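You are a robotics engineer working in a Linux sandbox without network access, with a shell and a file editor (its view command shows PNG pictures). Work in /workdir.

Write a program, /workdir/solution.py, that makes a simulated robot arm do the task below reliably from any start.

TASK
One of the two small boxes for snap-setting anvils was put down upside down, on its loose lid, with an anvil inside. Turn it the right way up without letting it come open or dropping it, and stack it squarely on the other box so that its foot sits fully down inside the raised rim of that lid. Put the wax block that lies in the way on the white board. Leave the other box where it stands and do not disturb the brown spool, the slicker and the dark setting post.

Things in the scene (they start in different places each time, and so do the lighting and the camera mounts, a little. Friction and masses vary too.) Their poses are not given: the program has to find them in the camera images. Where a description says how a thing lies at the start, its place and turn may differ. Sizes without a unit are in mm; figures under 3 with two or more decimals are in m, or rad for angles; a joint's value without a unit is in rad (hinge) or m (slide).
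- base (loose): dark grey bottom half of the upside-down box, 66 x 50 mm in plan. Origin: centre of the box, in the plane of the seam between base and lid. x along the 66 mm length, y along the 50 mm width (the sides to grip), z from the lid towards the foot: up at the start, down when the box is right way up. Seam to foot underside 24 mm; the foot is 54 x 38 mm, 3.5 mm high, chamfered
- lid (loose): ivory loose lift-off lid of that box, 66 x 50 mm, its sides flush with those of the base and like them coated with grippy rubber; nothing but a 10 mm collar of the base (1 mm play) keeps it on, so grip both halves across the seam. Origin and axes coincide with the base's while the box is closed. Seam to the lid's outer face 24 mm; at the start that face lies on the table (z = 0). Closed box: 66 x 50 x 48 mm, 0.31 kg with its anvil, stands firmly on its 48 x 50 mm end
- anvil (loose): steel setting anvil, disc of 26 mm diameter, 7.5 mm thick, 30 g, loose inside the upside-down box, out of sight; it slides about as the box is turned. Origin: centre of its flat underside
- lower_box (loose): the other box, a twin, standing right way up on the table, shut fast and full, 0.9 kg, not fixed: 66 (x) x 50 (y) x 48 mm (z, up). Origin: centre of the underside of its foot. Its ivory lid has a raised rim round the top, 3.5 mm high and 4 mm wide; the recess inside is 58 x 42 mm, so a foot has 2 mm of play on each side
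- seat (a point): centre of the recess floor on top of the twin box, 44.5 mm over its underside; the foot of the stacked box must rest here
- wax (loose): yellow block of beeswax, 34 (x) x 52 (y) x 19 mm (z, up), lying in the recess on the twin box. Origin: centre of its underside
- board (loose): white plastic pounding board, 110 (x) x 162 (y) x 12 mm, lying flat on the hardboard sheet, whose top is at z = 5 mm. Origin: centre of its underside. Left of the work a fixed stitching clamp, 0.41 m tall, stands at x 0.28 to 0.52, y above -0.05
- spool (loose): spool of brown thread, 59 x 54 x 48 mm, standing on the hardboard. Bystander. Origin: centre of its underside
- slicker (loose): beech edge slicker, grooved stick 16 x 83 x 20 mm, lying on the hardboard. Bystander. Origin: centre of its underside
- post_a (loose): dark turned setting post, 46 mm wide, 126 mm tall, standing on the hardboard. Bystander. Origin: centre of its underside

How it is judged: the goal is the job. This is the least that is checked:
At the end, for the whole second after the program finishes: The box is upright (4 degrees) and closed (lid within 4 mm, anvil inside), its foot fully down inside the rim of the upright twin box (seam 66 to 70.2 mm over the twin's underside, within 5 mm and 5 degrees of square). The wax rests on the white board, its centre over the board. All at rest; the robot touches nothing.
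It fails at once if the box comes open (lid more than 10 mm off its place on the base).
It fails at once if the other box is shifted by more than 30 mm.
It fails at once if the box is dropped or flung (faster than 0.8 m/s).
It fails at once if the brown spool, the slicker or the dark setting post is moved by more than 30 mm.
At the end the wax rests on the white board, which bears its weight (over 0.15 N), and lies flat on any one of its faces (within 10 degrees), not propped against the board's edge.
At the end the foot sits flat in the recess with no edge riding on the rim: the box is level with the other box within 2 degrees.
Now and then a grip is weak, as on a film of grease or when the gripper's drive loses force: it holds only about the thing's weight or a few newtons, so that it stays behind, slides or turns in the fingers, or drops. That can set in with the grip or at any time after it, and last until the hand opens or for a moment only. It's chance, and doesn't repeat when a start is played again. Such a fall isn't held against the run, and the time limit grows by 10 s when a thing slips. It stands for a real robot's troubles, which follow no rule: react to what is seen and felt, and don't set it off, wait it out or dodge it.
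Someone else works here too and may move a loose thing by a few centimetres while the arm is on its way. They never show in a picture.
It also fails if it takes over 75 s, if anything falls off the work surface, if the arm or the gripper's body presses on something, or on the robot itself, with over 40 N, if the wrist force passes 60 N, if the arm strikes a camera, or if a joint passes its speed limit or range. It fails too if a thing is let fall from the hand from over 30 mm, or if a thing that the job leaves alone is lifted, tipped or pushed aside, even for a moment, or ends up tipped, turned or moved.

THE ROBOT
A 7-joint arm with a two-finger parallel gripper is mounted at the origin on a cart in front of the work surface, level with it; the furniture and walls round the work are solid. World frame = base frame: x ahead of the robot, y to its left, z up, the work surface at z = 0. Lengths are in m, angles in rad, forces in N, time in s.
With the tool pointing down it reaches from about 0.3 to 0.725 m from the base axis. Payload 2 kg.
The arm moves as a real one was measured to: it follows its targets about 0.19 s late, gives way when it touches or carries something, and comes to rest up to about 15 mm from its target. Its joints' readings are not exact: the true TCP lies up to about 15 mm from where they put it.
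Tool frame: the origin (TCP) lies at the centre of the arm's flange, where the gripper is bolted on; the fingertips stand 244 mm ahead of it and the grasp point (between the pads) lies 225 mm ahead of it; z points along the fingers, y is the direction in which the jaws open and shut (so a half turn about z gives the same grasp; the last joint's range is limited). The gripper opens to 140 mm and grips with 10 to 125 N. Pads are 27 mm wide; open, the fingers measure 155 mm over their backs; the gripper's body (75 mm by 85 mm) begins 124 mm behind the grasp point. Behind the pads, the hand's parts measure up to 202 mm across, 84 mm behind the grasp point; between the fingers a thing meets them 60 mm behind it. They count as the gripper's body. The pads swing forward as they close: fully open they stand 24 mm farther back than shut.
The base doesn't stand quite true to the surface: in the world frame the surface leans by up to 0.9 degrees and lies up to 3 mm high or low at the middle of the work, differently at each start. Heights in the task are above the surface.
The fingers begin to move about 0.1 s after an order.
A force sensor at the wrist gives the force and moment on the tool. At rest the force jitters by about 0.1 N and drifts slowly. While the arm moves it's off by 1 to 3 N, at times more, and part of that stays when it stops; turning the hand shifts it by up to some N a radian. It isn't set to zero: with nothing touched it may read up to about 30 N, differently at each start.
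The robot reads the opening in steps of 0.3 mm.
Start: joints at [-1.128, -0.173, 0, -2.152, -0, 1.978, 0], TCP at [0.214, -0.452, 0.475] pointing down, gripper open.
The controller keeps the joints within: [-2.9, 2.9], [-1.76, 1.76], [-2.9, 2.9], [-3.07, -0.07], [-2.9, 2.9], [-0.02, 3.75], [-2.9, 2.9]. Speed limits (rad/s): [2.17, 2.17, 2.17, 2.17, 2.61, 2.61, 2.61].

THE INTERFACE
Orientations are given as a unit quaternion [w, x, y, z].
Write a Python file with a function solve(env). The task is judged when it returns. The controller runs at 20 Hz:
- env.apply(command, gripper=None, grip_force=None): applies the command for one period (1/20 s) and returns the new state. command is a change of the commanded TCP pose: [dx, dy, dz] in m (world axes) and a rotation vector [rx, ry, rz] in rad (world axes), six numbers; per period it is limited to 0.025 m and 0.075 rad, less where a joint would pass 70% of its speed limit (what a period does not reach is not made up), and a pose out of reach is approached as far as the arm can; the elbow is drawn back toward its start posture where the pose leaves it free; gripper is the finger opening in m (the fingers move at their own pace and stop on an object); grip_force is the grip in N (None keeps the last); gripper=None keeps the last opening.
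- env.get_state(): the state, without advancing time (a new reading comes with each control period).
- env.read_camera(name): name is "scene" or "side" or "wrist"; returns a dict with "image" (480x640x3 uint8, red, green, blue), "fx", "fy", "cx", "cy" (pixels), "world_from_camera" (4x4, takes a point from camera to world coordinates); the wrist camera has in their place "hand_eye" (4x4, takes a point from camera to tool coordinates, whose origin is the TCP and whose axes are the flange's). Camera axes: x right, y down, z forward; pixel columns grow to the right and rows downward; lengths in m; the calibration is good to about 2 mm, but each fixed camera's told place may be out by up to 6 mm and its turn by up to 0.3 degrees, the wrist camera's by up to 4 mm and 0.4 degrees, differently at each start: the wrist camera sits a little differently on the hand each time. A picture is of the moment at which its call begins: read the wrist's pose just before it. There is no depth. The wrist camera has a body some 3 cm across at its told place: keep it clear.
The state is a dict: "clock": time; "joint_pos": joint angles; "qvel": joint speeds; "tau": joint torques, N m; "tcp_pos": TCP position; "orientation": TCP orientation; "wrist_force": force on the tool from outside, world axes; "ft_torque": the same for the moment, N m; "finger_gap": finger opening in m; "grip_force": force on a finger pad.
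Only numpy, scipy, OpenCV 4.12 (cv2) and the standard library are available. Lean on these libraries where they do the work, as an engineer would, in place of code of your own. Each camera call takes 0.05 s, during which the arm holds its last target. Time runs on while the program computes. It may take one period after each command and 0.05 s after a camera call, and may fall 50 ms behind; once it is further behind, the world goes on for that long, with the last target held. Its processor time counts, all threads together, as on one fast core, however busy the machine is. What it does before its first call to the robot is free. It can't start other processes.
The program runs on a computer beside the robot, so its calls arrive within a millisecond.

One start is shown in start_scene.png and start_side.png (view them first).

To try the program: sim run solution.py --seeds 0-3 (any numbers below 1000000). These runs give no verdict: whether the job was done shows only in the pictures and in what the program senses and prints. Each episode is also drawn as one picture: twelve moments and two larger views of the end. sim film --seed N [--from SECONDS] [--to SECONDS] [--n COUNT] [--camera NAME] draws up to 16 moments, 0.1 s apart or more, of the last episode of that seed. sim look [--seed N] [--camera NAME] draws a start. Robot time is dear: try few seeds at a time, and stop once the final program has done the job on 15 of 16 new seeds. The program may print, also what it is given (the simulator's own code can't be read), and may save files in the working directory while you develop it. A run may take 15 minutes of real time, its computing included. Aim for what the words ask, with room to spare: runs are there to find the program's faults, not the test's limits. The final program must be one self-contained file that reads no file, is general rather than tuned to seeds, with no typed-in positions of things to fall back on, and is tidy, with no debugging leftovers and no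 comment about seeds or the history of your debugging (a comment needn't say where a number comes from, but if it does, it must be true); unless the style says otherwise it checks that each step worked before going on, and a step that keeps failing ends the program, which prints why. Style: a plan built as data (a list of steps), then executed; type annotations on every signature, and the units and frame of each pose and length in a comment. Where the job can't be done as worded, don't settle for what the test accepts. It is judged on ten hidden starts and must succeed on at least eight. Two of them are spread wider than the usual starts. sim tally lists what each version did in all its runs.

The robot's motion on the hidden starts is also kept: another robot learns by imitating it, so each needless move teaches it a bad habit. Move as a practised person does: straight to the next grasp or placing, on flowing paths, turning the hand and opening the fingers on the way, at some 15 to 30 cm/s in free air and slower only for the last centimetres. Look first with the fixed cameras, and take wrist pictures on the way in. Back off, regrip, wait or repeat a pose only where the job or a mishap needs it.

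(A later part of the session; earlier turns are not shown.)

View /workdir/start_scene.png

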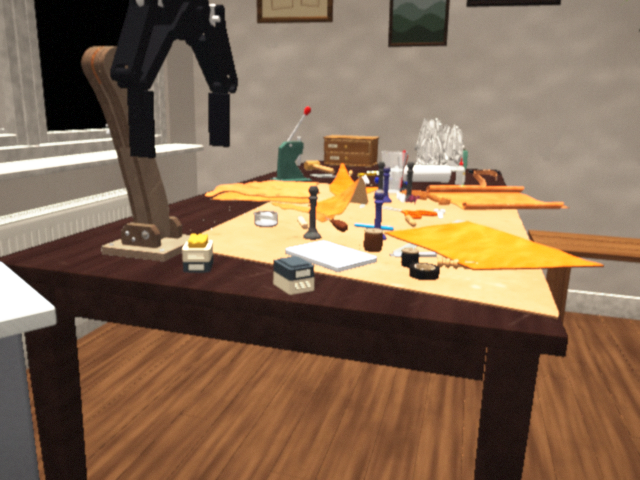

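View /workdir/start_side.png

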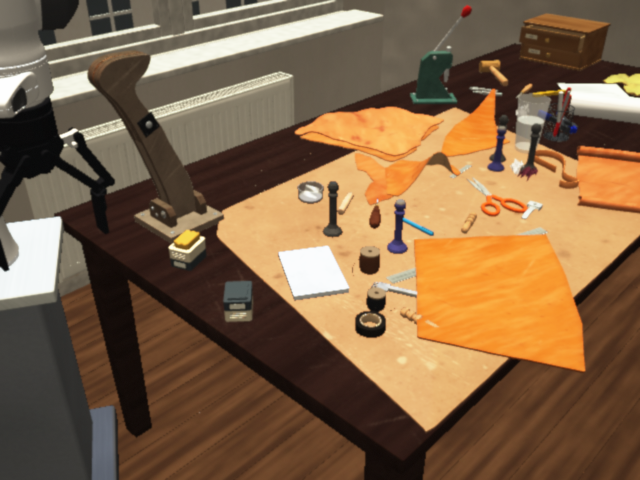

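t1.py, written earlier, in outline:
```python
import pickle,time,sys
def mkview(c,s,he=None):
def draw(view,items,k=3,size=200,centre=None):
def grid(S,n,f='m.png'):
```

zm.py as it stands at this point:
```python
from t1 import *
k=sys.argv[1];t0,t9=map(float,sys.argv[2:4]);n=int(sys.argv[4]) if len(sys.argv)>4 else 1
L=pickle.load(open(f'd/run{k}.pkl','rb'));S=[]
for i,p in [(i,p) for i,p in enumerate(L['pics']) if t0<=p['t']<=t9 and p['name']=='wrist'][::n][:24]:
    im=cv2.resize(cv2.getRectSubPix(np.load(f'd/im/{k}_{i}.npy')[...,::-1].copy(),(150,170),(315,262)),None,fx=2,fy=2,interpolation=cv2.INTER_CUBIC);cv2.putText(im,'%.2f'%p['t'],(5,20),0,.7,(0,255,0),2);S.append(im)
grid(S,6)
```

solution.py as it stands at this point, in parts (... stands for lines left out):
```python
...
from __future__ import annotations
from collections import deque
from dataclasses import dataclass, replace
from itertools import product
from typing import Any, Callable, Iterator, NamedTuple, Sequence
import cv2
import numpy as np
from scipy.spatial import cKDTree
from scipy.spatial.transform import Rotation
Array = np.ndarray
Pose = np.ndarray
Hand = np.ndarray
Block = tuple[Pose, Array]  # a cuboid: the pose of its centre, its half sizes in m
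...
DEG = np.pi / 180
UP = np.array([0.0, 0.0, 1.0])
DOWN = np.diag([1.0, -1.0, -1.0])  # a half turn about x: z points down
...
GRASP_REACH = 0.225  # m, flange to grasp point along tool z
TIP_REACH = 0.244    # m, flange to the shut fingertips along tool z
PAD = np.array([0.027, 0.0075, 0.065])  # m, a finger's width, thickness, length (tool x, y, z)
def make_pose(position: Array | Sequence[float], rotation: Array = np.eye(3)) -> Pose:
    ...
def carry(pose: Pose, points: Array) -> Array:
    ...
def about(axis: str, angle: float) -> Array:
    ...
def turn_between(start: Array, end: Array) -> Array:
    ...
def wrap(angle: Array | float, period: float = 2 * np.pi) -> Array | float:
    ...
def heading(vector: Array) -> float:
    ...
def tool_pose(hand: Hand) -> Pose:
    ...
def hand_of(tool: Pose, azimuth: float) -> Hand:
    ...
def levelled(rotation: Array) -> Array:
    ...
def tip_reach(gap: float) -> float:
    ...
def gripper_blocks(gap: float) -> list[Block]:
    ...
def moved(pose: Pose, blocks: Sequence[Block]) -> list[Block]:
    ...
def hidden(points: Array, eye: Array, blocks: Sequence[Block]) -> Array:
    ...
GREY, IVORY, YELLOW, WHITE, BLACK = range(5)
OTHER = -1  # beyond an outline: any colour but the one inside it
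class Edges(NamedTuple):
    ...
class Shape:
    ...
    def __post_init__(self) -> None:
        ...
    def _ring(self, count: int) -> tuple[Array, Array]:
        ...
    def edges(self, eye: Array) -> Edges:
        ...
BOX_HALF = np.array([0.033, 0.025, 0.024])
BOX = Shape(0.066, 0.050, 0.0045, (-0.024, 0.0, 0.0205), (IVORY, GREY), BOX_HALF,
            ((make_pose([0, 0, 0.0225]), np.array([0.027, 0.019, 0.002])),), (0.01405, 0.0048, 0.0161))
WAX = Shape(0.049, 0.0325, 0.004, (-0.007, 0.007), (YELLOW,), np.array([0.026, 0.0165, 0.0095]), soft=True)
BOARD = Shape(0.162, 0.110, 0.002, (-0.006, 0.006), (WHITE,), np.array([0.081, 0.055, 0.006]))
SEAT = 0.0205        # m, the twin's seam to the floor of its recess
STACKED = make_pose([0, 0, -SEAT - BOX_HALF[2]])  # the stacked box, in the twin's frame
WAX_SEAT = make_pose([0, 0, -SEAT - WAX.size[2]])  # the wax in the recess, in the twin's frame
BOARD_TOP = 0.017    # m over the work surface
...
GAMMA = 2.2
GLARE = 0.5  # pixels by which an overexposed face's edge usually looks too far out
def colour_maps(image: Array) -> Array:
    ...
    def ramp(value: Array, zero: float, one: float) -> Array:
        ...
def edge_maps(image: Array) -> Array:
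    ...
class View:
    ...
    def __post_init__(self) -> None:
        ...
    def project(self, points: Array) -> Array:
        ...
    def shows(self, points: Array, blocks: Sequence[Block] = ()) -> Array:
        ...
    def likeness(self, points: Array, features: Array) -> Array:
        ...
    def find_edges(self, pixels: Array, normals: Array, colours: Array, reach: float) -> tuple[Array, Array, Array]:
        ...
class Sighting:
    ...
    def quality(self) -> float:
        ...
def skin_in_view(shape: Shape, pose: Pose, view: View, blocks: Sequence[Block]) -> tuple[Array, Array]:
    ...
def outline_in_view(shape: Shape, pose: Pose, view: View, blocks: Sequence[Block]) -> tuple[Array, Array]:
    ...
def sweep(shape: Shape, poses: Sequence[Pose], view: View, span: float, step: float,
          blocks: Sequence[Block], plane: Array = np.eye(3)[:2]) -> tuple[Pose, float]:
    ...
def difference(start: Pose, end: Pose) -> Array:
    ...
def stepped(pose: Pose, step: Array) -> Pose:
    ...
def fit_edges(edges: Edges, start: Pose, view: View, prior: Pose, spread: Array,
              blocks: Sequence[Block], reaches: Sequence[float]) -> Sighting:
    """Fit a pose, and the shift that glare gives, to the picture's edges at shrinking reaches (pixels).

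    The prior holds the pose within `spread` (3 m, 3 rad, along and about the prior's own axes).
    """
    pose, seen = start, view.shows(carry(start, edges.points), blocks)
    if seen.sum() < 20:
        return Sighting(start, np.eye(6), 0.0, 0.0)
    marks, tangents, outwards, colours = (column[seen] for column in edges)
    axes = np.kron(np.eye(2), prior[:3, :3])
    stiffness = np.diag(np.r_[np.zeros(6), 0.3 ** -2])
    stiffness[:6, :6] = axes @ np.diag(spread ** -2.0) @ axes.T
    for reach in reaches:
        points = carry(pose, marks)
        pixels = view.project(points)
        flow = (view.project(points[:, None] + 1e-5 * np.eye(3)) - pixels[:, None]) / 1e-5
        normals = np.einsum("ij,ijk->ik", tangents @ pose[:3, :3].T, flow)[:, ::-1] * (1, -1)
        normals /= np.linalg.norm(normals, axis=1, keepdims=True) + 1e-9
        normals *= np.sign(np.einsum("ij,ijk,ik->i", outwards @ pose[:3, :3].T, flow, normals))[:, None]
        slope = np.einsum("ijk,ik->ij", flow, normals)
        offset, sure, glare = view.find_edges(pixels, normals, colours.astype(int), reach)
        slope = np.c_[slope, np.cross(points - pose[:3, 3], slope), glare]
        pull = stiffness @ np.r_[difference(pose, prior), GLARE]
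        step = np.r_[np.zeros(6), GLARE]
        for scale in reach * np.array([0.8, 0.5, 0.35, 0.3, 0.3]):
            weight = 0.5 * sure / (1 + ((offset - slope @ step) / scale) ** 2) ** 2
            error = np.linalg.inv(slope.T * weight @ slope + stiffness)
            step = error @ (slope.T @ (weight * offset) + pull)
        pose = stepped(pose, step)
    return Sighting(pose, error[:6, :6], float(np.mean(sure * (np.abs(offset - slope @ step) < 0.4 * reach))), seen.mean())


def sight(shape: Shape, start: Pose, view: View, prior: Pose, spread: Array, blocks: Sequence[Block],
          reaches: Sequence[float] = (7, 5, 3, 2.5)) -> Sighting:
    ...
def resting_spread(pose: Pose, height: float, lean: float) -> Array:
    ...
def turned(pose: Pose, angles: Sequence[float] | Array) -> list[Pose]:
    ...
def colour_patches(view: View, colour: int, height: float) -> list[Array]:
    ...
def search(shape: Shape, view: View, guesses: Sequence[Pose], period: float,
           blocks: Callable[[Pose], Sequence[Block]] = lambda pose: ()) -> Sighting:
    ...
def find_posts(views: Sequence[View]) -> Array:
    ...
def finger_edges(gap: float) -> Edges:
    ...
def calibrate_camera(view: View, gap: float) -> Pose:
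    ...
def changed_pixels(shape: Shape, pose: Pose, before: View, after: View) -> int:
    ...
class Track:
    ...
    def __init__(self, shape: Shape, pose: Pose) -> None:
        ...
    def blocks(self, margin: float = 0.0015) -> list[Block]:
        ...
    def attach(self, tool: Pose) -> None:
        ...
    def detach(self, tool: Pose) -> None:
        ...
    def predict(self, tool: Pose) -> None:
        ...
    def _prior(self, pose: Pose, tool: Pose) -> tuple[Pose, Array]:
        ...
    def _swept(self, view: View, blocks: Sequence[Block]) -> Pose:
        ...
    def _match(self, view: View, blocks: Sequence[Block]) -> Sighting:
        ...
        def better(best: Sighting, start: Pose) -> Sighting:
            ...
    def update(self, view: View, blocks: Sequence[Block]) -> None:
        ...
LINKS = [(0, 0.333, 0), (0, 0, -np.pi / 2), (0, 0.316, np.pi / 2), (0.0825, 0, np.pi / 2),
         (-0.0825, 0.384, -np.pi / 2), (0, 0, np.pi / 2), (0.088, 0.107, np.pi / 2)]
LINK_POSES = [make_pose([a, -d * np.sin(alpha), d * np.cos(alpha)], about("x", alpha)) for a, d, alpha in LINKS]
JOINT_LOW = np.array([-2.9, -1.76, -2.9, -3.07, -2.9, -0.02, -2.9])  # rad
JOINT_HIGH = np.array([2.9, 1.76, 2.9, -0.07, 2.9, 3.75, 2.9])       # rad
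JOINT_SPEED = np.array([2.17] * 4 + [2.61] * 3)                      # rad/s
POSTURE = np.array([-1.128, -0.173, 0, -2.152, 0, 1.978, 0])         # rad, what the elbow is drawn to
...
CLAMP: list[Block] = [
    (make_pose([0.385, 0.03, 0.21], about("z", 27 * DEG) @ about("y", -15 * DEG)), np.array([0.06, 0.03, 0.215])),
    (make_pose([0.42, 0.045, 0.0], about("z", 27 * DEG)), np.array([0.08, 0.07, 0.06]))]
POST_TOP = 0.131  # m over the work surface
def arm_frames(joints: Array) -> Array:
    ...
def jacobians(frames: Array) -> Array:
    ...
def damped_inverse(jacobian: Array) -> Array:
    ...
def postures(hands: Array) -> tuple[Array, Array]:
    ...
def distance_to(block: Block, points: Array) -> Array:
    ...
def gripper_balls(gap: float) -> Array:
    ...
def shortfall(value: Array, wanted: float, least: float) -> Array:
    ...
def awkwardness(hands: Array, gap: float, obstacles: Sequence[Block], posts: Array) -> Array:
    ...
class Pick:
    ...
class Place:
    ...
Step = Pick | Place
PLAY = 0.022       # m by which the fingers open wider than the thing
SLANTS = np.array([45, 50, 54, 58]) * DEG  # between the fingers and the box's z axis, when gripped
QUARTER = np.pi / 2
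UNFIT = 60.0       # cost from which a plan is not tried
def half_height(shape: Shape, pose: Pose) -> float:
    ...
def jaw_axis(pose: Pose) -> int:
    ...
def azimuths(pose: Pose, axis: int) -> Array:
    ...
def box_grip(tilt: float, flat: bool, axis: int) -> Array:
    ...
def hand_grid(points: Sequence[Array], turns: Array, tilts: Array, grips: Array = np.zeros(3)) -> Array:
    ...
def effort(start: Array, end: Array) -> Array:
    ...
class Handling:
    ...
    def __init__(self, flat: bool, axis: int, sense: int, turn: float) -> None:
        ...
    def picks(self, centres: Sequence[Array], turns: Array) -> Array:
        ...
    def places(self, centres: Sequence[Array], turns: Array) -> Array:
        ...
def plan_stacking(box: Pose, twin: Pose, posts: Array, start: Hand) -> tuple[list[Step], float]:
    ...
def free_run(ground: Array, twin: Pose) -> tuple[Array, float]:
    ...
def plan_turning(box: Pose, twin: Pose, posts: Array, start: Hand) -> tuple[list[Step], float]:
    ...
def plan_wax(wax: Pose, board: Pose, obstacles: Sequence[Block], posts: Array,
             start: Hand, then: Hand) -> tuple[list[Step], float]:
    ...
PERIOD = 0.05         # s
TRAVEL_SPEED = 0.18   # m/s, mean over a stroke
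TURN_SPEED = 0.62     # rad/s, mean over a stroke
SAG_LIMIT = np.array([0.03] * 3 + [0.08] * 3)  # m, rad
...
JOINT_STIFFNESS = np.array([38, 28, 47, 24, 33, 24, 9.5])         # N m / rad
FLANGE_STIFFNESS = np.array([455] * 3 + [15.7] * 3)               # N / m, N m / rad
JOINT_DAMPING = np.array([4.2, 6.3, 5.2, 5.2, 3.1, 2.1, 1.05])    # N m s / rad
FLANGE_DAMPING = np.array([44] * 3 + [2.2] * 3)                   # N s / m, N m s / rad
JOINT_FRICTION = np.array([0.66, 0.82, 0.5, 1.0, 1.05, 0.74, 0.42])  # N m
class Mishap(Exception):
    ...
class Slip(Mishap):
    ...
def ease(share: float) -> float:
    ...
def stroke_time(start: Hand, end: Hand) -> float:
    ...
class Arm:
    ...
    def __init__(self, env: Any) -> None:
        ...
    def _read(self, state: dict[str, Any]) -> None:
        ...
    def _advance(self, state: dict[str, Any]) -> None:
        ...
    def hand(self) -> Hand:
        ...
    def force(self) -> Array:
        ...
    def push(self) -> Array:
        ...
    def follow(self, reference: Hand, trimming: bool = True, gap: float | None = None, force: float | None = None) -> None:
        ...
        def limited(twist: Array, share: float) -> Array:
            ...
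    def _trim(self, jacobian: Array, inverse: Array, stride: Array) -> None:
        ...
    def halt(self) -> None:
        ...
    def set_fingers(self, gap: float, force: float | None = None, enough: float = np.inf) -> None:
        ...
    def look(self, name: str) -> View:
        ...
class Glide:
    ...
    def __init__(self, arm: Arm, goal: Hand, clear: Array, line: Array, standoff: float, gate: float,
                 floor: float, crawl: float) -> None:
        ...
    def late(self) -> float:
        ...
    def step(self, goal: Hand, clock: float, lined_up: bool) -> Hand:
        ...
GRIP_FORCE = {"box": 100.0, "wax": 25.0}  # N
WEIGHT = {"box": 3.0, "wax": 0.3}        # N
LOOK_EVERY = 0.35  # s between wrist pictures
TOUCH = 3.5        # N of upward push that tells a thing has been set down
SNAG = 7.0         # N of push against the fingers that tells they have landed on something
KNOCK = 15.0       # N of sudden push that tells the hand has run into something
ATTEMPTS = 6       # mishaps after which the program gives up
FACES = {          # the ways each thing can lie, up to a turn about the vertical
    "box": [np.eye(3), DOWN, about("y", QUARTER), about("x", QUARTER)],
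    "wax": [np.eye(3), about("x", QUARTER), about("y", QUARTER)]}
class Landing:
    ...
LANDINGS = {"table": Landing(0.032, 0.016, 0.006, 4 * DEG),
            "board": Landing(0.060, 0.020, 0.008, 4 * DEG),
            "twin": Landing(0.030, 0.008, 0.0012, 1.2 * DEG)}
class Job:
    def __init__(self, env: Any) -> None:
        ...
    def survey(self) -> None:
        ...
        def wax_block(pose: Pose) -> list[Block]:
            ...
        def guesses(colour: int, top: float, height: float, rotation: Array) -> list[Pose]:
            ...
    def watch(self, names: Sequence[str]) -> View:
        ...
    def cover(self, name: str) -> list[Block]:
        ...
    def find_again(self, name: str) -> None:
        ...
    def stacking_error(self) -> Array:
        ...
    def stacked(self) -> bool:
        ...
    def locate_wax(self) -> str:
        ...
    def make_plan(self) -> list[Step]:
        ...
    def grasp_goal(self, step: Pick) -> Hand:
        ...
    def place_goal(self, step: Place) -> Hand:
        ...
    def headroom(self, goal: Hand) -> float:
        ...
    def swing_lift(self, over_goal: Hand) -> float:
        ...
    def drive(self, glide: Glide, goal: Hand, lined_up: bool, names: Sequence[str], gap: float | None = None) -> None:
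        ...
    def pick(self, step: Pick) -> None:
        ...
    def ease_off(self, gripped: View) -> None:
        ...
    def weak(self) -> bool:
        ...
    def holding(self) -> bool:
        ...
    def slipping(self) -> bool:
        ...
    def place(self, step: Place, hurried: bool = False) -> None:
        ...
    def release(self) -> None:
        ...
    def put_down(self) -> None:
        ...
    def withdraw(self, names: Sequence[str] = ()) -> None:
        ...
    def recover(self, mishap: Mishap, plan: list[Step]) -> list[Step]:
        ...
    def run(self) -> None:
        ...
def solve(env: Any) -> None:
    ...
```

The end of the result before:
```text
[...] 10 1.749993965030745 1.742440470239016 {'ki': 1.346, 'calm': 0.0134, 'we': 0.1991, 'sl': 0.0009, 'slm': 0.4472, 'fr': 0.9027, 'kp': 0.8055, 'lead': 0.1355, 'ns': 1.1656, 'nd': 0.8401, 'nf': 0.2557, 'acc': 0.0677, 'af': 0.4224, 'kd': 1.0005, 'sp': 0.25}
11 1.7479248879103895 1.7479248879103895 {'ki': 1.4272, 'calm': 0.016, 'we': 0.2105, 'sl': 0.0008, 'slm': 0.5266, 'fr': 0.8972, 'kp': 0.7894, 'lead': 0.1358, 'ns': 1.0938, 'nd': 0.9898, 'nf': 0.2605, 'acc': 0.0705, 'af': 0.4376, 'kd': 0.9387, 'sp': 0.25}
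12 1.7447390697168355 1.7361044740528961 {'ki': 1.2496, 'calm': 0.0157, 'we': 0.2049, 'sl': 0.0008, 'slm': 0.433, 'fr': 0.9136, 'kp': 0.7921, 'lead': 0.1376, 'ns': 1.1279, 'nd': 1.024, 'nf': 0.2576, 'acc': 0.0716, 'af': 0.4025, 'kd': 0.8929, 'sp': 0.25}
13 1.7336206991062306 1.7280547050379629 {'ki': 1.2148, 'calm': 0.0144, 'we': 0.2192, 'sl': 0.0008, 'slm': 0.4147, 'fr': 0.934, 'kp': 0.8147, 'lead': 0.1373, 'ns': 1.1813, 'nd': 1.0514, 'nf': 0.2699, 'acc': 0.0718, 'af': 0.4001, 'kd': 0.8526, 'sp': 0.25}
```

```bash
cd /workdir && cat > fin.py <<'EOF'
from t1 import *
S=[]
for k in sys.argv[1:]:
    L=pickle.load(open(f'd/run{k}.pkl','rb'));n=len(L['pics']);tw=[u for u in L['upd'] if u['name']=='twin'][-1]['pose'];c=tw[:3,3]+[0,0,.024]
    tr=[e[0] for e in L['ev'] if e[1]=='release'][-1];j=max(i for i,p in enumerate(L['pics']) if p['t']<tr)
    for i,z in((j,3),(j+1,3),(n-1,3),(n-3,5),(n-2,6)):
        p=L['pics'][i];v=View(np.load(f'd/im/{k}_{i}.npy'),p['lens'],p['pose'],p['tool'],[])
        im=cv2.resize(cv2.getRectSubPix(v.image[...,::-1].copy(),(360//z,480//z),tuple(map(float,v.project(c)))),(360,480),interpolation=cv2.INTER_CUBIC);cv2.putText(im,'%s %.2f'%(k,p['t']),(5,20),0,.7,(0,255,0),2);S.append(im)
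grid(S,5)
EOF
python3 fin.py 3 4 5 7; for a in "4 25.5" "5 25.6"; do set -- $a; python3 an.py $1 u $2 30 | cut -c1-160; done
```

View /workdir/m.png

```text
25.69   box m0 [ 14.3   0.1 249.5   0.2 -48.3  -0.2] sd [0.3 0.6 0.3] [-0.  -0.1  0.  -0.1  0.1 -0. ] 0.91 0.78 1.00
25.69  twin m0 [ 556.9 -457.5   27.6   79.9   -0.3  179.8] sd [0.3 0.6 0.5] [-0.2  0.  -0.1  0.   0.  -0.4] 0.97 0.73 1.00
26.04   box m0 [ 14.3   0.1 249.4   0.2 -48.3  -0.2] sd [0.3 0.6 0.3] [ 0.   0.2  0.1 -0.   0.  -0. ] 0.93 0.78 1.00
26.04  twin m0 [ 556.9 -457.5   27.6   79.9   -0.3  179.7] sd [0.3 0.5 0.5] [-0.1 -0.1 -0.1  0.1 -0.1 -0.1] 0.98 0.71 1.00
26.39   box m0 [ 14.2   0.1 249.3   0.2 -48.3  -0.2] sd [0.3 0.6 0.3] [ 0.   0.3  0.1 -0.  -0.  -0.1] 0.91 0.78 1.00
26.39  twin m0 [ 556.8 -457.7   27.4   79.9   -0.2  179.7] sd [0.3 0.6 0.5] [-0.4 -0.7 -0.4 -0.3  0.1 -0.4] 0.98 0.67 1.00
26.54   box m0 [ 14.3   0.1 249.3   0.2 -48.2  -0.2] sd [0.3 0.6 0.3] [-0.  -0.1  0.1 -0.2  0.  -0. ] 0.89 0.78 1.00
26.54  twin m0 [ 556.8 -457.6   27.4   79.9   -0.2  179.7] sd [0.3 0.5 0.5] [ 0.   0.1  0.   0.   0.1 -0.1] 0.97 0.58 0.99
26.89   box m0 [ 556.8 -457.4   73.2 -100.2   -0.4 -179.8] sd [0.4 0.8 0.4] [-0. -0. -0. -0. -0. -0.] 0.89 1.00 1.00
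26.89  twin m0 [ 556.7 -457.5   27.2   79.9   -0.2  179.7] sd [0.3 0.5 0.5] [-0.3  0.1 -0.2  0.   0.  -0.5] 0.86 0.69 1.00
27.24   box m0 [ 557.  -457.6   73.4 -100.3   -0.5 -179.8] sd [0.3 0.6 0.3] [ 0.  -0.1  0.1 -0.1  0.  -0. ] 0.90 1.00 1.00
27.24  twin m0 [ 556.8 -457.7   27.3   79.9   -0.1  179.8] sd [0.4 0.6 0.5] [ 0.  -0.5 -0.2 -0.1  0.1  0.2] 0.86 0.69 0.99
27.59   box m0 [ 557.3 -458.7   74.  -100.3   -0.6 -179.8] sd [0.4 0.7 0.5] [-0.1 -0.8 -0.2 -0.1  0.  -0.1] 0.87 1.00 1.00
27.59  twin m0 [ 557.3 -458.5   27.8   79.9   -0.1  179.8] sd [0.4 0.7 0.7] [ 0.1 -0.7 -0.4 -0.   0.   0.2] 0.84 0.69 0.94
25.82   box m0 [ 11.9  -0.2 249.8   0.1 -58.3  -0.1] sd [0.7 0.5 0.3] [ 1.3  0.8 -0.2  0.2 -0.3 -0. ] 0.71 0.76 0.98 | [ 1.7  1.  -0.2  0.2 -0.3 -0. ] 0.69 0.74
25.82  twin m0 [ 508.5 -382.5   24.3   32.7    0.5 -179.9] sd [0.5 0.4 0.4] [ 0.2 -0.1 -0.  -0.  -0.1 -0.3] 0.93 0.73 1.00
26.18   box m0 [ 11.9  -0.1 249.7   0.1 -58.3  -0. ] sd [0.7 0.5 0.3] [ 1.4  0.9 -0.2  0.2 -0.3 -0. ] 0.71 0.76 1.00 | [ 1.9  1.2 -0.3  0.2 -0.4 -0. ] 0.70 0.74
26.18  twin m0 [ 508.5 -382.4   24.3   32.8    0.5 -179.9] sd [0.5 0.4 0.4] [ 0.1  0.2 -0.1  0.  -0.   0.2] 0.96 0.67 1.00
26.52   box m0 [ 12.1  -0.1 249.9   0.1 -58.3  -0.1] sd [0.7 0.5 0.3] [ 1.3  0.8 -0.2  0.2 -0.3 -0. ] 0.73 0.76 1.00
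26.52  twin m0 [ 508.7 -382.4   24.1   32.7    0.4 -179.9] sd [0.5 0.4 0.4] [ 0.7  0.3 -0.3  0.2 -0.2 -0.2] 0.97 0.67 1.00
26.62   box m0 [ 12.1  -0.1 250.1   0.1 -58.3  -0.1] sd [0.7 0.5 0.3] [ 0.6  0.3 -0.1  0.  -0.  -0. ] 0.81 0.76 1.00
26.62  twin m0 [ 508.8 -382.3   24.    32.7    0.3 -179.9] sd [0.5 0.4 0.4] [ 0.8  0.2 -0.3  0.2 -0.2 -0.6] 0.97 0.67 1.00
26.97   box m0 [ 510.6 -380.    69.2   32.6   -0.7 -179.8] sd [1.  0.7 0.4] [ 0.2  0.1 -0.   0.  -0.  -0. ] 0.90 1.00 1.00
26.97  twin m0 [ 509.  -382.1   23.8   32.7    0.2 -179.9] sd [0.5 0.4 0.4] [ 1.1  0.5 -0.4  0.1 -0.3 -0.4] 0.98 0.65 1.00
27.32   box m0 [ 510.8 -379.9   69.1   32.6   -0.7 -179.8] sd [0.8 0.5 0.3] [ 0.2  0.1 -0.1  0.  -0.   0. ] 0.90 0.99 1.00
27.32  twin m0 [ 509.2 -382.1   23.6   32.7    0.1 -179.9] sd [0.5 0.4 0.4] [ 1.   0.4 -0.4  0.1 -0.3 -0.3] 0.97 0.65 1.00
27.68   box m0 [ 510.3 -380.3   68.3   32.5   -0.7 -179.9] sd [0.8 0.5 0.4] [-0.2 -0.3 -0.  -0.1 -0.2 -0.4] 0.80 1.00 0.99
27.68  twin m0 [ 508.8 -382.3   22.7   32.7    0.1 -179.9] sd [0.7 0.5 0.6] [ 0.4  0.1 -0.5 -0.1  0.  -0.3] 0.98 0.69 1.00
```

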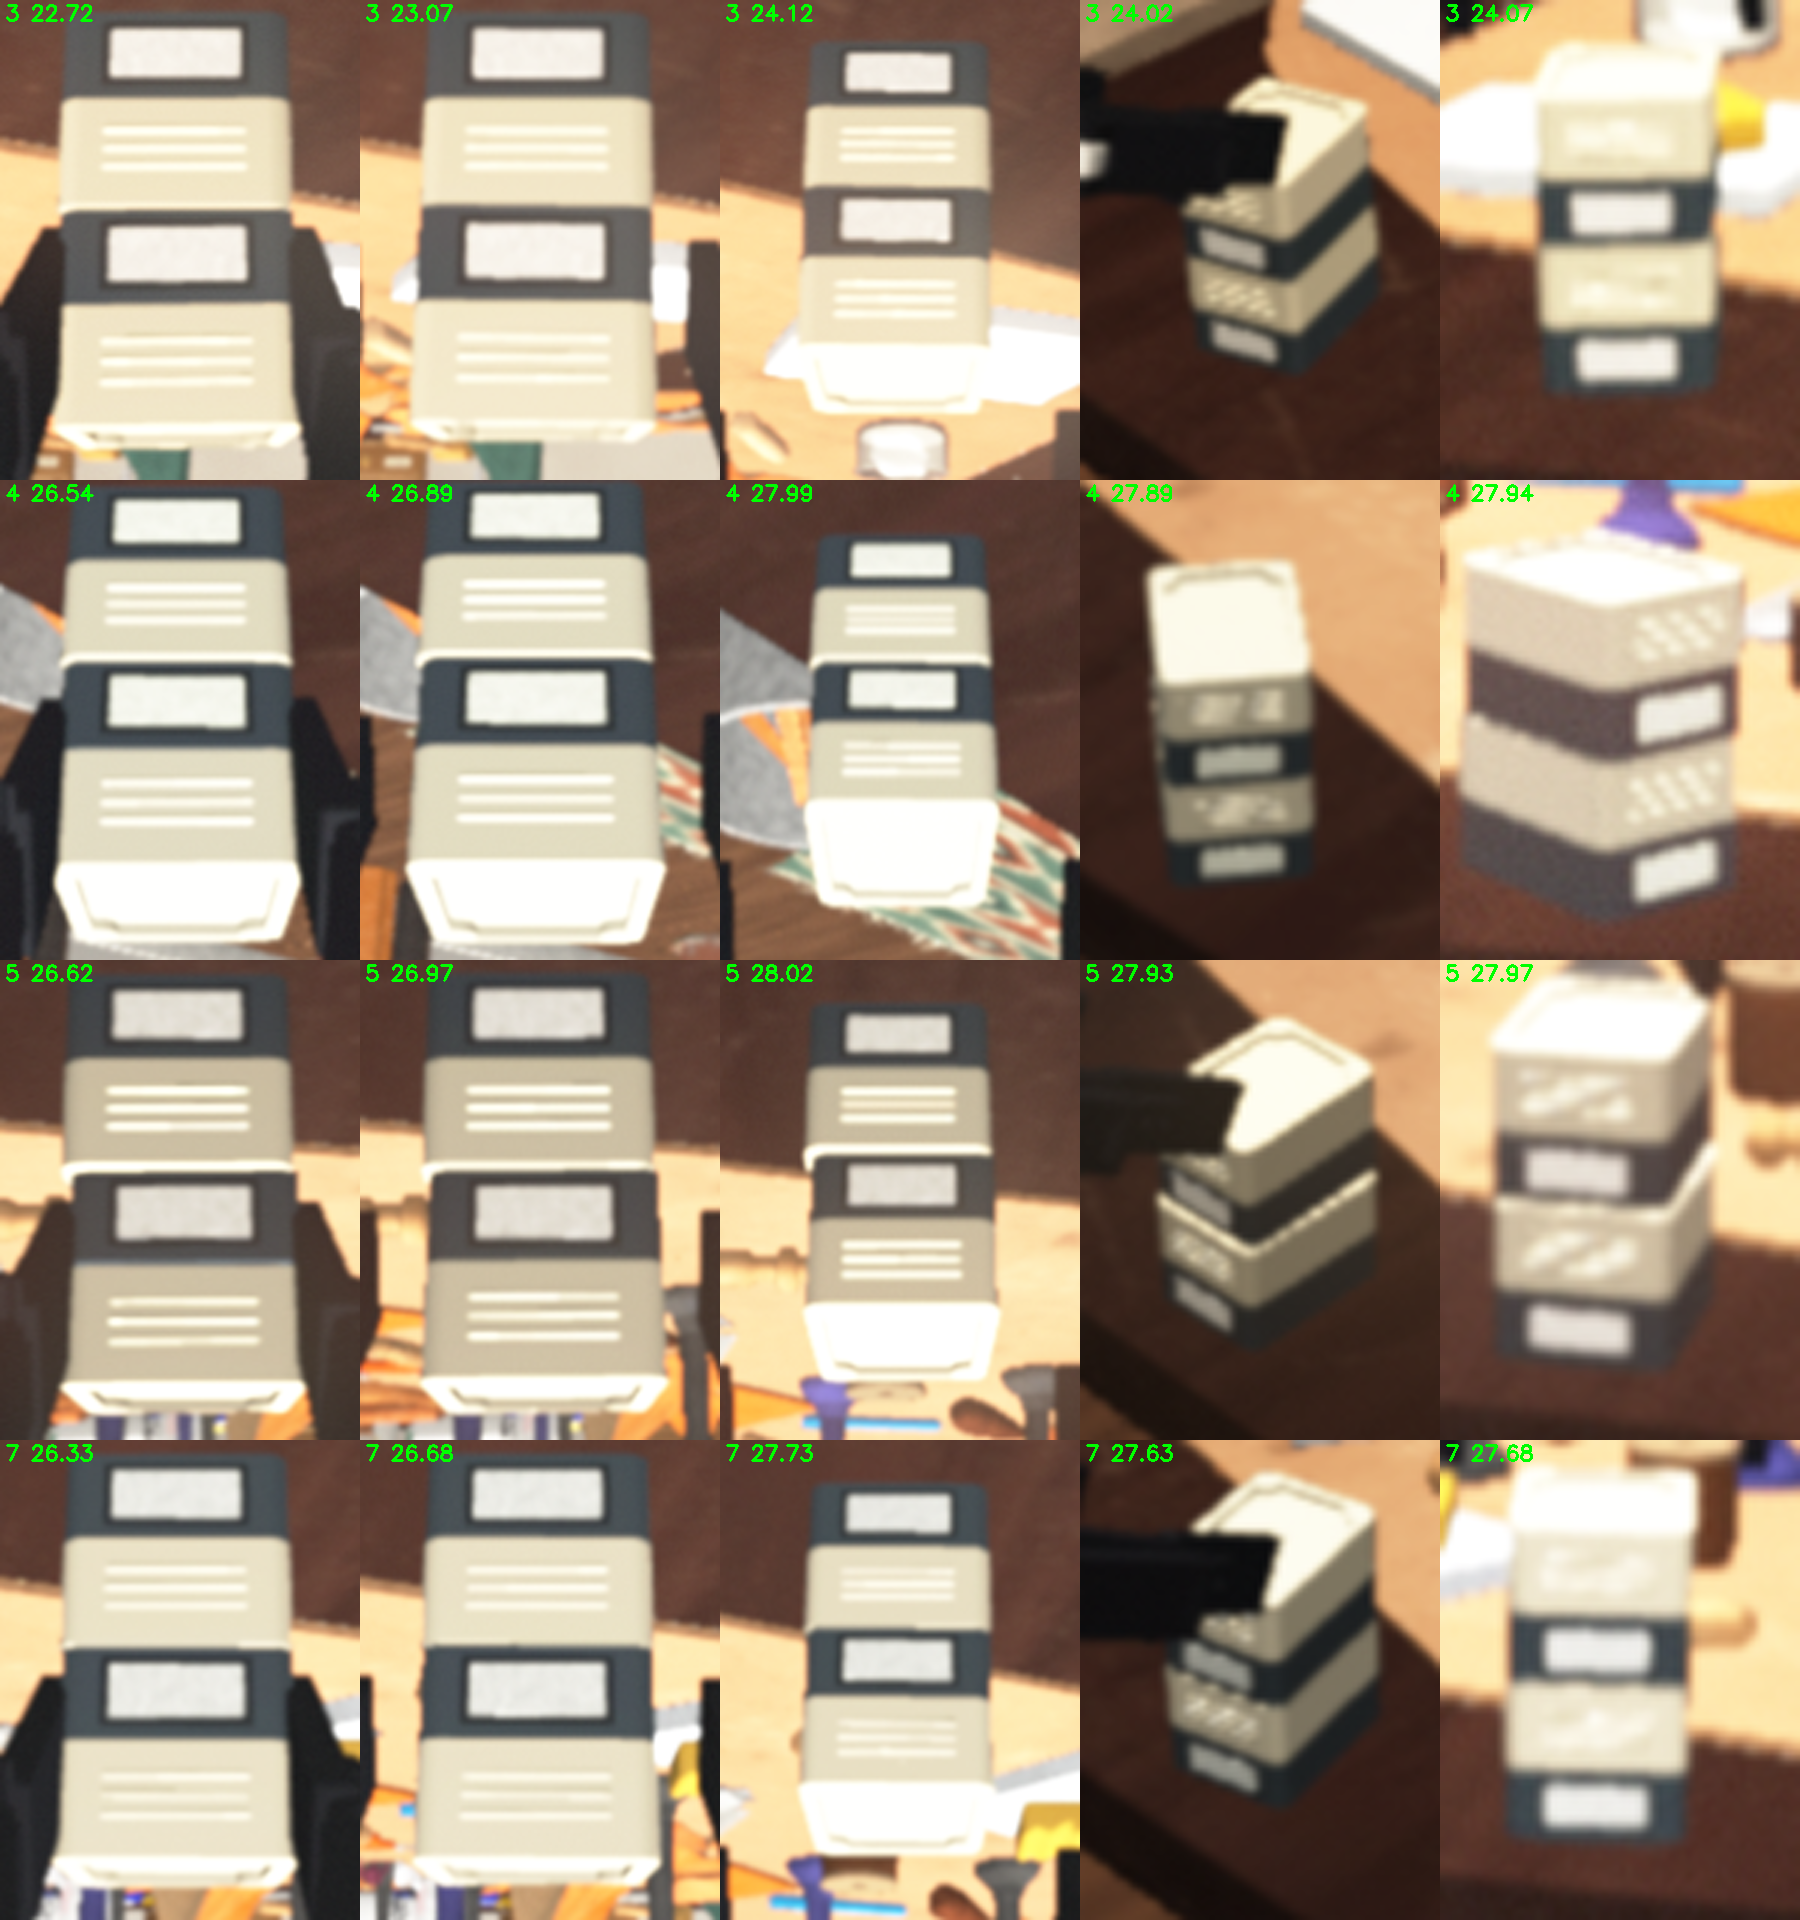

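```bash
cd /workdir && cat > res.py <<'EOF'
from t1 import *
import collections
def resid(shape,pose,view,blocks):
    e=shape.edges(carry(np.linalg.inv(pose),view.eye));seen=view.shows(carry(pose,e.points),blocks);m,t,o,c=(x[seen] for x in e)
    P=carry(pose,m);px=view.project(P);flow=(view.project(P[:,None]+1e-5*np.eye(3))-px[:,None])/1e-5
    n=np.einsum("ij,ijk->ik",t@pose[:3,:3].T,flow)[:,::-1]*(1,-1);n/=np.linalg.norm(n,axis=1,keepdims=True)
    n*=np.sign(np.einsum("ij,ijk,ik->i",o@pose[:3,:3].T,flow,n))[:,None]
    off,sure,gl=view.find_edges(px,n,c.astype(int),2.5);eye=carry(np.linalg.inv(pose),view.eye)
    for p,tt,oo,cc,f,s,g in zip(m,t,o,c,off,sure,gl):
        near=p[0]*eye[0]>0
        if abs(tt[2])>.5: k='labelside' if abs(p[1])<.016 else ('side lid' if p[2]<0 else 'side base')+(' near' if near else ' far')
        elif abs(tt[1])>.5: k='z%.1f %s %s'%(p[2]*1e3,'near' if near else 'far','out' if cc[1]<0 else '')
        else: k='long z%.1f %s'%(p[2]*1e3,'out' if cc[1]<0 else '')
        yield k,f,s,g
for k,a,b in ((3,21.3,24),(4,24.3,28),(5,23.2,28),(7,23.4,28)):
    L=pickle.load(open(f'd/run{k}.pkl','rb'));R=collections.defaultdict(list)
    for u in L['upd']:
        p=L['pics'][u['pic']]
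        if not a<p['t']<b: continue
        v=View(np.load(f'd/im/{k}_{u["pic"]}.npy'),p['lens'],p['pose'],p['tool'],p['blocks']);pose=u['found'][0][0]
        nm=u['name']+('H' if u['grip'] is not None else '')
        for g,f,s,gl in resid(BOX,pose,v,u['blocks']): R[nm,g].append((f,s,gl))
    print(k,p['lens'],[ (round(L['pics'][u['pic']]['t'],1),(u['grip'][[0,2],3]*1e3).round(1).tolist()) for u in L['upd'] if u['grip'] is not None and u['name']=='box' and u['grip'][0,3]>0][::4])
    for key in sorted(R):
        x=np.array(R[key]);w=x[:,1]>.3
        if w.sum()>3: print('   %-6s %-20s n%4d med %5.2f sd %.2f sure %.2f glare %.2f'%(*key,len(x),np.median(x[w,0]),x[w,0].std(),x[:,1].mean(),x[w,2].mean()))
EOF
python3 res.py
```

```text
3 [347.48 347.48 315.59 236.65] [(17.9, [15.2, 251.1]), (19.6, [14.7, 250.1]), (21.0, [14.5, 250.0]), (22.4, [14.4, 249.4])]
   box    labelside            n  42 med  0.20 sd 0.12 sure 0.95 glare 0.00
   box    long z-24.0 out      n 108 med  0.49 sd 0.49 sure 0.84 glare 1.48
   box    side base near       n  48 med -0.03 sd 0.31 sure 0.98 glare -0.19
   box    side lid near        n  60 med -0.22 sd 0.68 sure 0.78 glare -0.43
   box    z-24.0 far out       n  54 med -0.02 sd 0.73 sure 0.68 glare -0.17
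   box    z-24.0 near          n  18 med  0.34 sd 0.11 sure 1.00 glare 1.76
   box    z0.0 near            n  54 med -0.07 sd 0.08 sure 0.98 glare 0.00
   box    z16.1 near           n  30 med  0.12 sd 0.09 sure 0.96 glare 0.00
   box    z4.8 near            n  30 med -0.06 sd 0.16 sure 0.95 glare 0.00
   boxH   labelside            n  70 med  0.01 sd 0.13 sure 0.98 glare 0.00
   boxH   long z-24.0 out      n 162 med  0.48 sd 0.44 sure 0.83 glare 1.38
   boxH   side base near       n  20 med -0.43 sd 0.35 sure 0.93 glare 0.00
   boxH   z-24.0 far out       n  90 med  0.19 sd 0.70 sure 0.62 glare 0.00
   boxH   z0.0 near            n  90 med -0.14 sd 0.18 sure 1.00 glare 0.00
   boxH   z16.1 near           n  50 med  0.04 sd 0.09 sure 0.96 glare 0.00
   boxH   z20.5 near out       n   8 med -0.50 sd 0.15 sure 0.99 glare -0.99
   boxH   z4.8 near            n  50 med -0.19 sd 0.09 sure 1.00 glare 0.00
   twin   labelside            n 112 med  0.09 sd 0.12 sure 0.97 glare 0.00
   twin   long z-24.0 out      n  49 med  0.34 sd 0.12 sure 0.88 glare 1.59
   twin   side base near       n 128 med -0.14 sd 0.69 sure 0.95 glare 0.00
   twin   side lid near        n 152 med -0.40 sd 0.28 sure 0.98 glare 0.00
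   twin   z-24.0 near          n 144 med  0.10 sd 0.65 sure 1.00 glare 0.87
   twin   z0.0 near            n 144 med -0.05 sd 0.10 sure 1.00 glare 0.00
   twin   z16.1 near           n  80 med  0.28 sd 0.10 sure 1.00 glare 0.00
   twin   z20.5 near out       n  16 med  0.08 sd 0.12 sure 1.00 glare 0.00
   twin   z4.8 near            n  80 med -0.27 sd 0.19 sure 0.95 glare 0.00
4 [347.48 347.48 315.59 236.65] [(19.1, [14.1, 252.3]), (21.5, [14.0, 249.2]), (22.9, [13.9, 249.2]), (24.3, [14.1, 249.3]), (25.7, [14.3, 249.5])]
   box    labelside            n  42 med  0.07 sd 0.07 sure 1.00 glare 0.00
   box    long z-24.0 out      n 108 med  0.49 sd 0.25 sure 0.90 glare 1.17
   box    side base near       n  48 med -0.22 sd 0.44 sure 0.97 glare 0.00
   box    side lid near        n  60 med -0.48 sd 1.40 sure 0.84 glare 0.05
   box    z-24.0 far out       n  54 med  0.29 sd 0.40 sure 0.72 glare 0.38
   box    z-24.0 near          n  54 med  0.67 sd 0.08 sure 1.00 glare 1.67
   box    z0.0 near            n  54 med -0.01 sd 0.12 sure 1.00 glare 0.00
   box    z16.1 near           n  30 med  0.37 sd 0.07 sure 1.00 glare 0.00
   box    z20.5 near out       n  22 med -0.30 sd 0.21 sure 1.00 glare 0.00
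   box    z4.8 near            n  30 med -0.22 sd 0.25 sure 1.00 glare 0.00
   boxH   labelside            n  98 med  0.09 sd 0.15 sure 1.00 glare 0.41
   boxH   long z-24.0 out      n 203 med  0.34 sd 0.28 sure 0.97 glare 1.06
   boxH   side base near       n  56 med -0.42 sd 0.53 sure 0.80 glare -0.04
   boxH   z-24.0 far out       n 126 med  0.22 sd 0.34 sure 0.57 glare 0.31
   boxH   z-24.0 near          n 126 med  0.65 sd 0.09 sure 1.00 glare 1.68
   boxH   z0.0 near            n 126 med -0.24 sd 0.09 sure 1.00 glare 0.00
   boxH   z16.1 near           n  70 med  0.71 sd 0.20 sure 1.00 glare 0.17
   boxH   z20.5 near out       n  14 med -0.11 sd 0.42 sure 1.00 glare -0.93
   boxH   z4.8 near            n  70 med  0.10 sd 0.39 sure 1.00 glare 0.65
   twin   labelside            n 140 med  0.17 sd 0.11 sure 1.00 glare 0.00
   twin   long z-24.0 out      n  32 med  0.86 sd 0.21 sure 0.79 glare 1.23
   twin   side base near       n 160 med -0.07 sd 0.57 sure 0.94 glare 0.00
   twin   side lid near        n 190 med -0.16 sd 0.21 sure 0.99 glare 0.02
   twin   z-24.0 near          n 162 med  0.72 sd 1.11 sure 1.00 glare 0.93
   twin   z0.0 near            n 180 med -0.12 sd 0.09 sure 1.00 glare 0.00
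   twin   z16.1 near           n 100 med  0.30 sd 0.08 sure 1.00 glare 0.00
   twin   z20.5 near out       n 180 med -0.03 sd 0.17 sure 1.00 glare 0.00
   twin   z4.8 near            n 100 med -0.10 sd 0.19 sure 1.00 glare 0.00
5 [347.48 347.48 315.59 236.65] [(19.7, [11.6, 251.4]), (21.3, [11.3, 249.4]), (22.7, [11.7, 249.7]), (24.1, [12.0, 249.9]), (25.5, [12.0, 249.9]), (26.6, [12.1, 250.1])]
   box    labelside            n  42 med -0.01 sd 0.12 sure 0.97 glare 0.00
   box    long z-24.0 out      n 108 med  0.83 sd 0.40 sure 0.89 glare 1.45
   box    side base near       n  48 med -0.14 sd 0.34 sure 0.98 glare 0.00
   box    side lid near        n  60 med -0.19 sd 0.60 sure 0.76 glare 0.00
   box    z-24.0 far out       n  54 med  0.61 sd 0.59 sure 0.71 glare 0.09
   box    z-24.0 near          n  18 med  0.81 sd 0.09 sure 1.00 glare 1.51
   box    z0.0 near            n  54 med  0.14 sd 0.08 sure 1.00 glare 0.00
   box    z16.1 near           n  30 med -0.12 sd 0.10 sure 0.98 glare 0.00
   box    z4.8 near            n  30 med -0.20 sd 0.20 sure 0.95 glare 0.00
   boxH   labelside            n 154 med -0.20 sd 0.14 sure 0.90 glare 0.00
   boxH   long z-24.0 out      n 340 med  0.58 sd 0.37 sure 0.99 glare 1.35
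   boxH   side base near       n  66 med -0.74 sd 0.32 sure 0.97 glare -0.02
   boxH   z-24.0 far out       n 198 med  0.31 sd 0.58 sure 0.66 glare 0.00
   boxH   z0.0 near            n 198 med -0.11 sd 0.08 sure 1.00 glare 0.00
   boxH   z16.1 near           n 110 med  1.19 sd 0.15 sure 0.90 glare 0.00
   boxH   z20.5 near out       n  22 med  0.43 sd 0.37 sure 0.98 glare -0.94
   boxH   z4.8 near            n 110 med -1.85 sd 0.16 sure 0.92 glare 0.00
   twin   labelside            n 196 med -0.02 sd 0.12 sure 1.00 glare 0.00
   twin   long z-24.0 out      n  89 med  0.67 sd 0.14 sure 0.55 glare 1.74
   twin   side base near       n 224 med  0.11 sd 0.81 sure 0.95 glare 0.00
   twin   side lid near        n 278 med -0.35 sd 0.51 sure 0.97 glare 0.00
   twin   z-24.0 near          n 252 med  0.48 sd 0.38 sure 1.00 glare 1.05
   twin   z0.0 near            n 252 med -0.23 sd 0.16 sure 1.00 glare 0.00
   twin   z16.1 near           n 140 med  0.24 sd 0.11 sure 1.00 glare 0.00
   twin   z20.5 near out       n  44 med  0.19 sd 0.14 sure 1.00 glare 0.00
   twin   z4.8 near            n 140 med -0.23 sd 0.28 sure 1.00 glare 0.00
7 [347.48 347.48 315.59 236.65] [(20.0, [13.2, 252.6]), (21.6, [12.8, 251.9]), (23.0, [12.6, 251.6]), (24.4, [12.6, 251.1]), (25.8, [12.7, 251.3])]
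   box    labelside            n  42 med  0.07 sd 0.12 sure 1.00 glare 0.00
   box    long z-24.0 out      n 108 med  0.71 sd 0.28 sure 0.60 glare 1.36
   box    side base near       n  48 med -0.20 sd 0.44 sure 1.00 glare -0.02
   box    side lid near        n  60 med -0.22 sd 0.88 sure 0.65 glare -0.19
   box    z-24.0 far out       n  54 med -0.04 sd 0.84 sure 0.92 glare 0.06
   box    z-24.0 near          n  18 med  0.65 sd 0.09 sure 1.00 glare 1.71
   box    z0.0 near            n  54 med -0.06 sd 0.12 sure 1.00 glare 0.00
   box    z16.1 near           n  30 med  0.10 sd 0.06 sure 1.00 glare 0.00
   box    z4.8 near            n  30 med -0.13 sd 0.13 sure 1.00 glare 0.00
   boxH   labelside            n 126 med -0.07 sd 0.09 sure 1.00 glare 0.00
   boxH   long z-24.0 out      n 285 med  0.42 sd 0.55 sure 0.63 glare 1.34
   boxH   side base near       n  54 med -0.27 sd 0.73 sure 0.85 glare 0.00
   boxH   z-24.0 far out       n 162 med  0.05 sd 0.34 sure 0.90 glare 0.00
   boxH   z0.0 near            n 162 med -0.13 sd 0.06 sure 1.00 glare 0.00
   boxH   z16.1 near           n  90 med  0.17 sd 0.07 sure 1.00 glare 0.00
   boxH   z20.5 near out       n  14 med -0.72 sd 0.13 sure 1.00 glare -0.93
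   boxH   z4.8 near            n  90 med -0.16 sd 0.09 sure 1.00 glare 0.00
   twin   labelside            n 168 med  0.05 sd 0.11 sure 1.00 glare 0.00
   twin   long z-24.0 out      n  84 med  0.65 sd 0.18 sure 0.60 glare 1.74
   twin   side base near       n 192 med -0.11 sd 0.76 sure 0.95 glare 0.00
   twin   side lid near        n 230 med -0.23 sd 0.46 sure 0.95 glare 0.00
   twin   z-24.0 near          n 216 med  0.47 sd 0.98 sure 0.97 glare 1.00
   twin   z0.0 near            n 216 med -0.09 sd 0.10 sure 1.00 glare 0.00
   twin   z16.1 near           n 120 med  0.19 sd 0.05 sure 1.00 glare 0.00
   twin   z20.5 near out       n  40 med  0.10 sd 0.09 sure 1.00 glare 0.00
   twin   z4.8 near            n 120 med -0.25 sd 0.13 sure 1.00 glare 0.00
```

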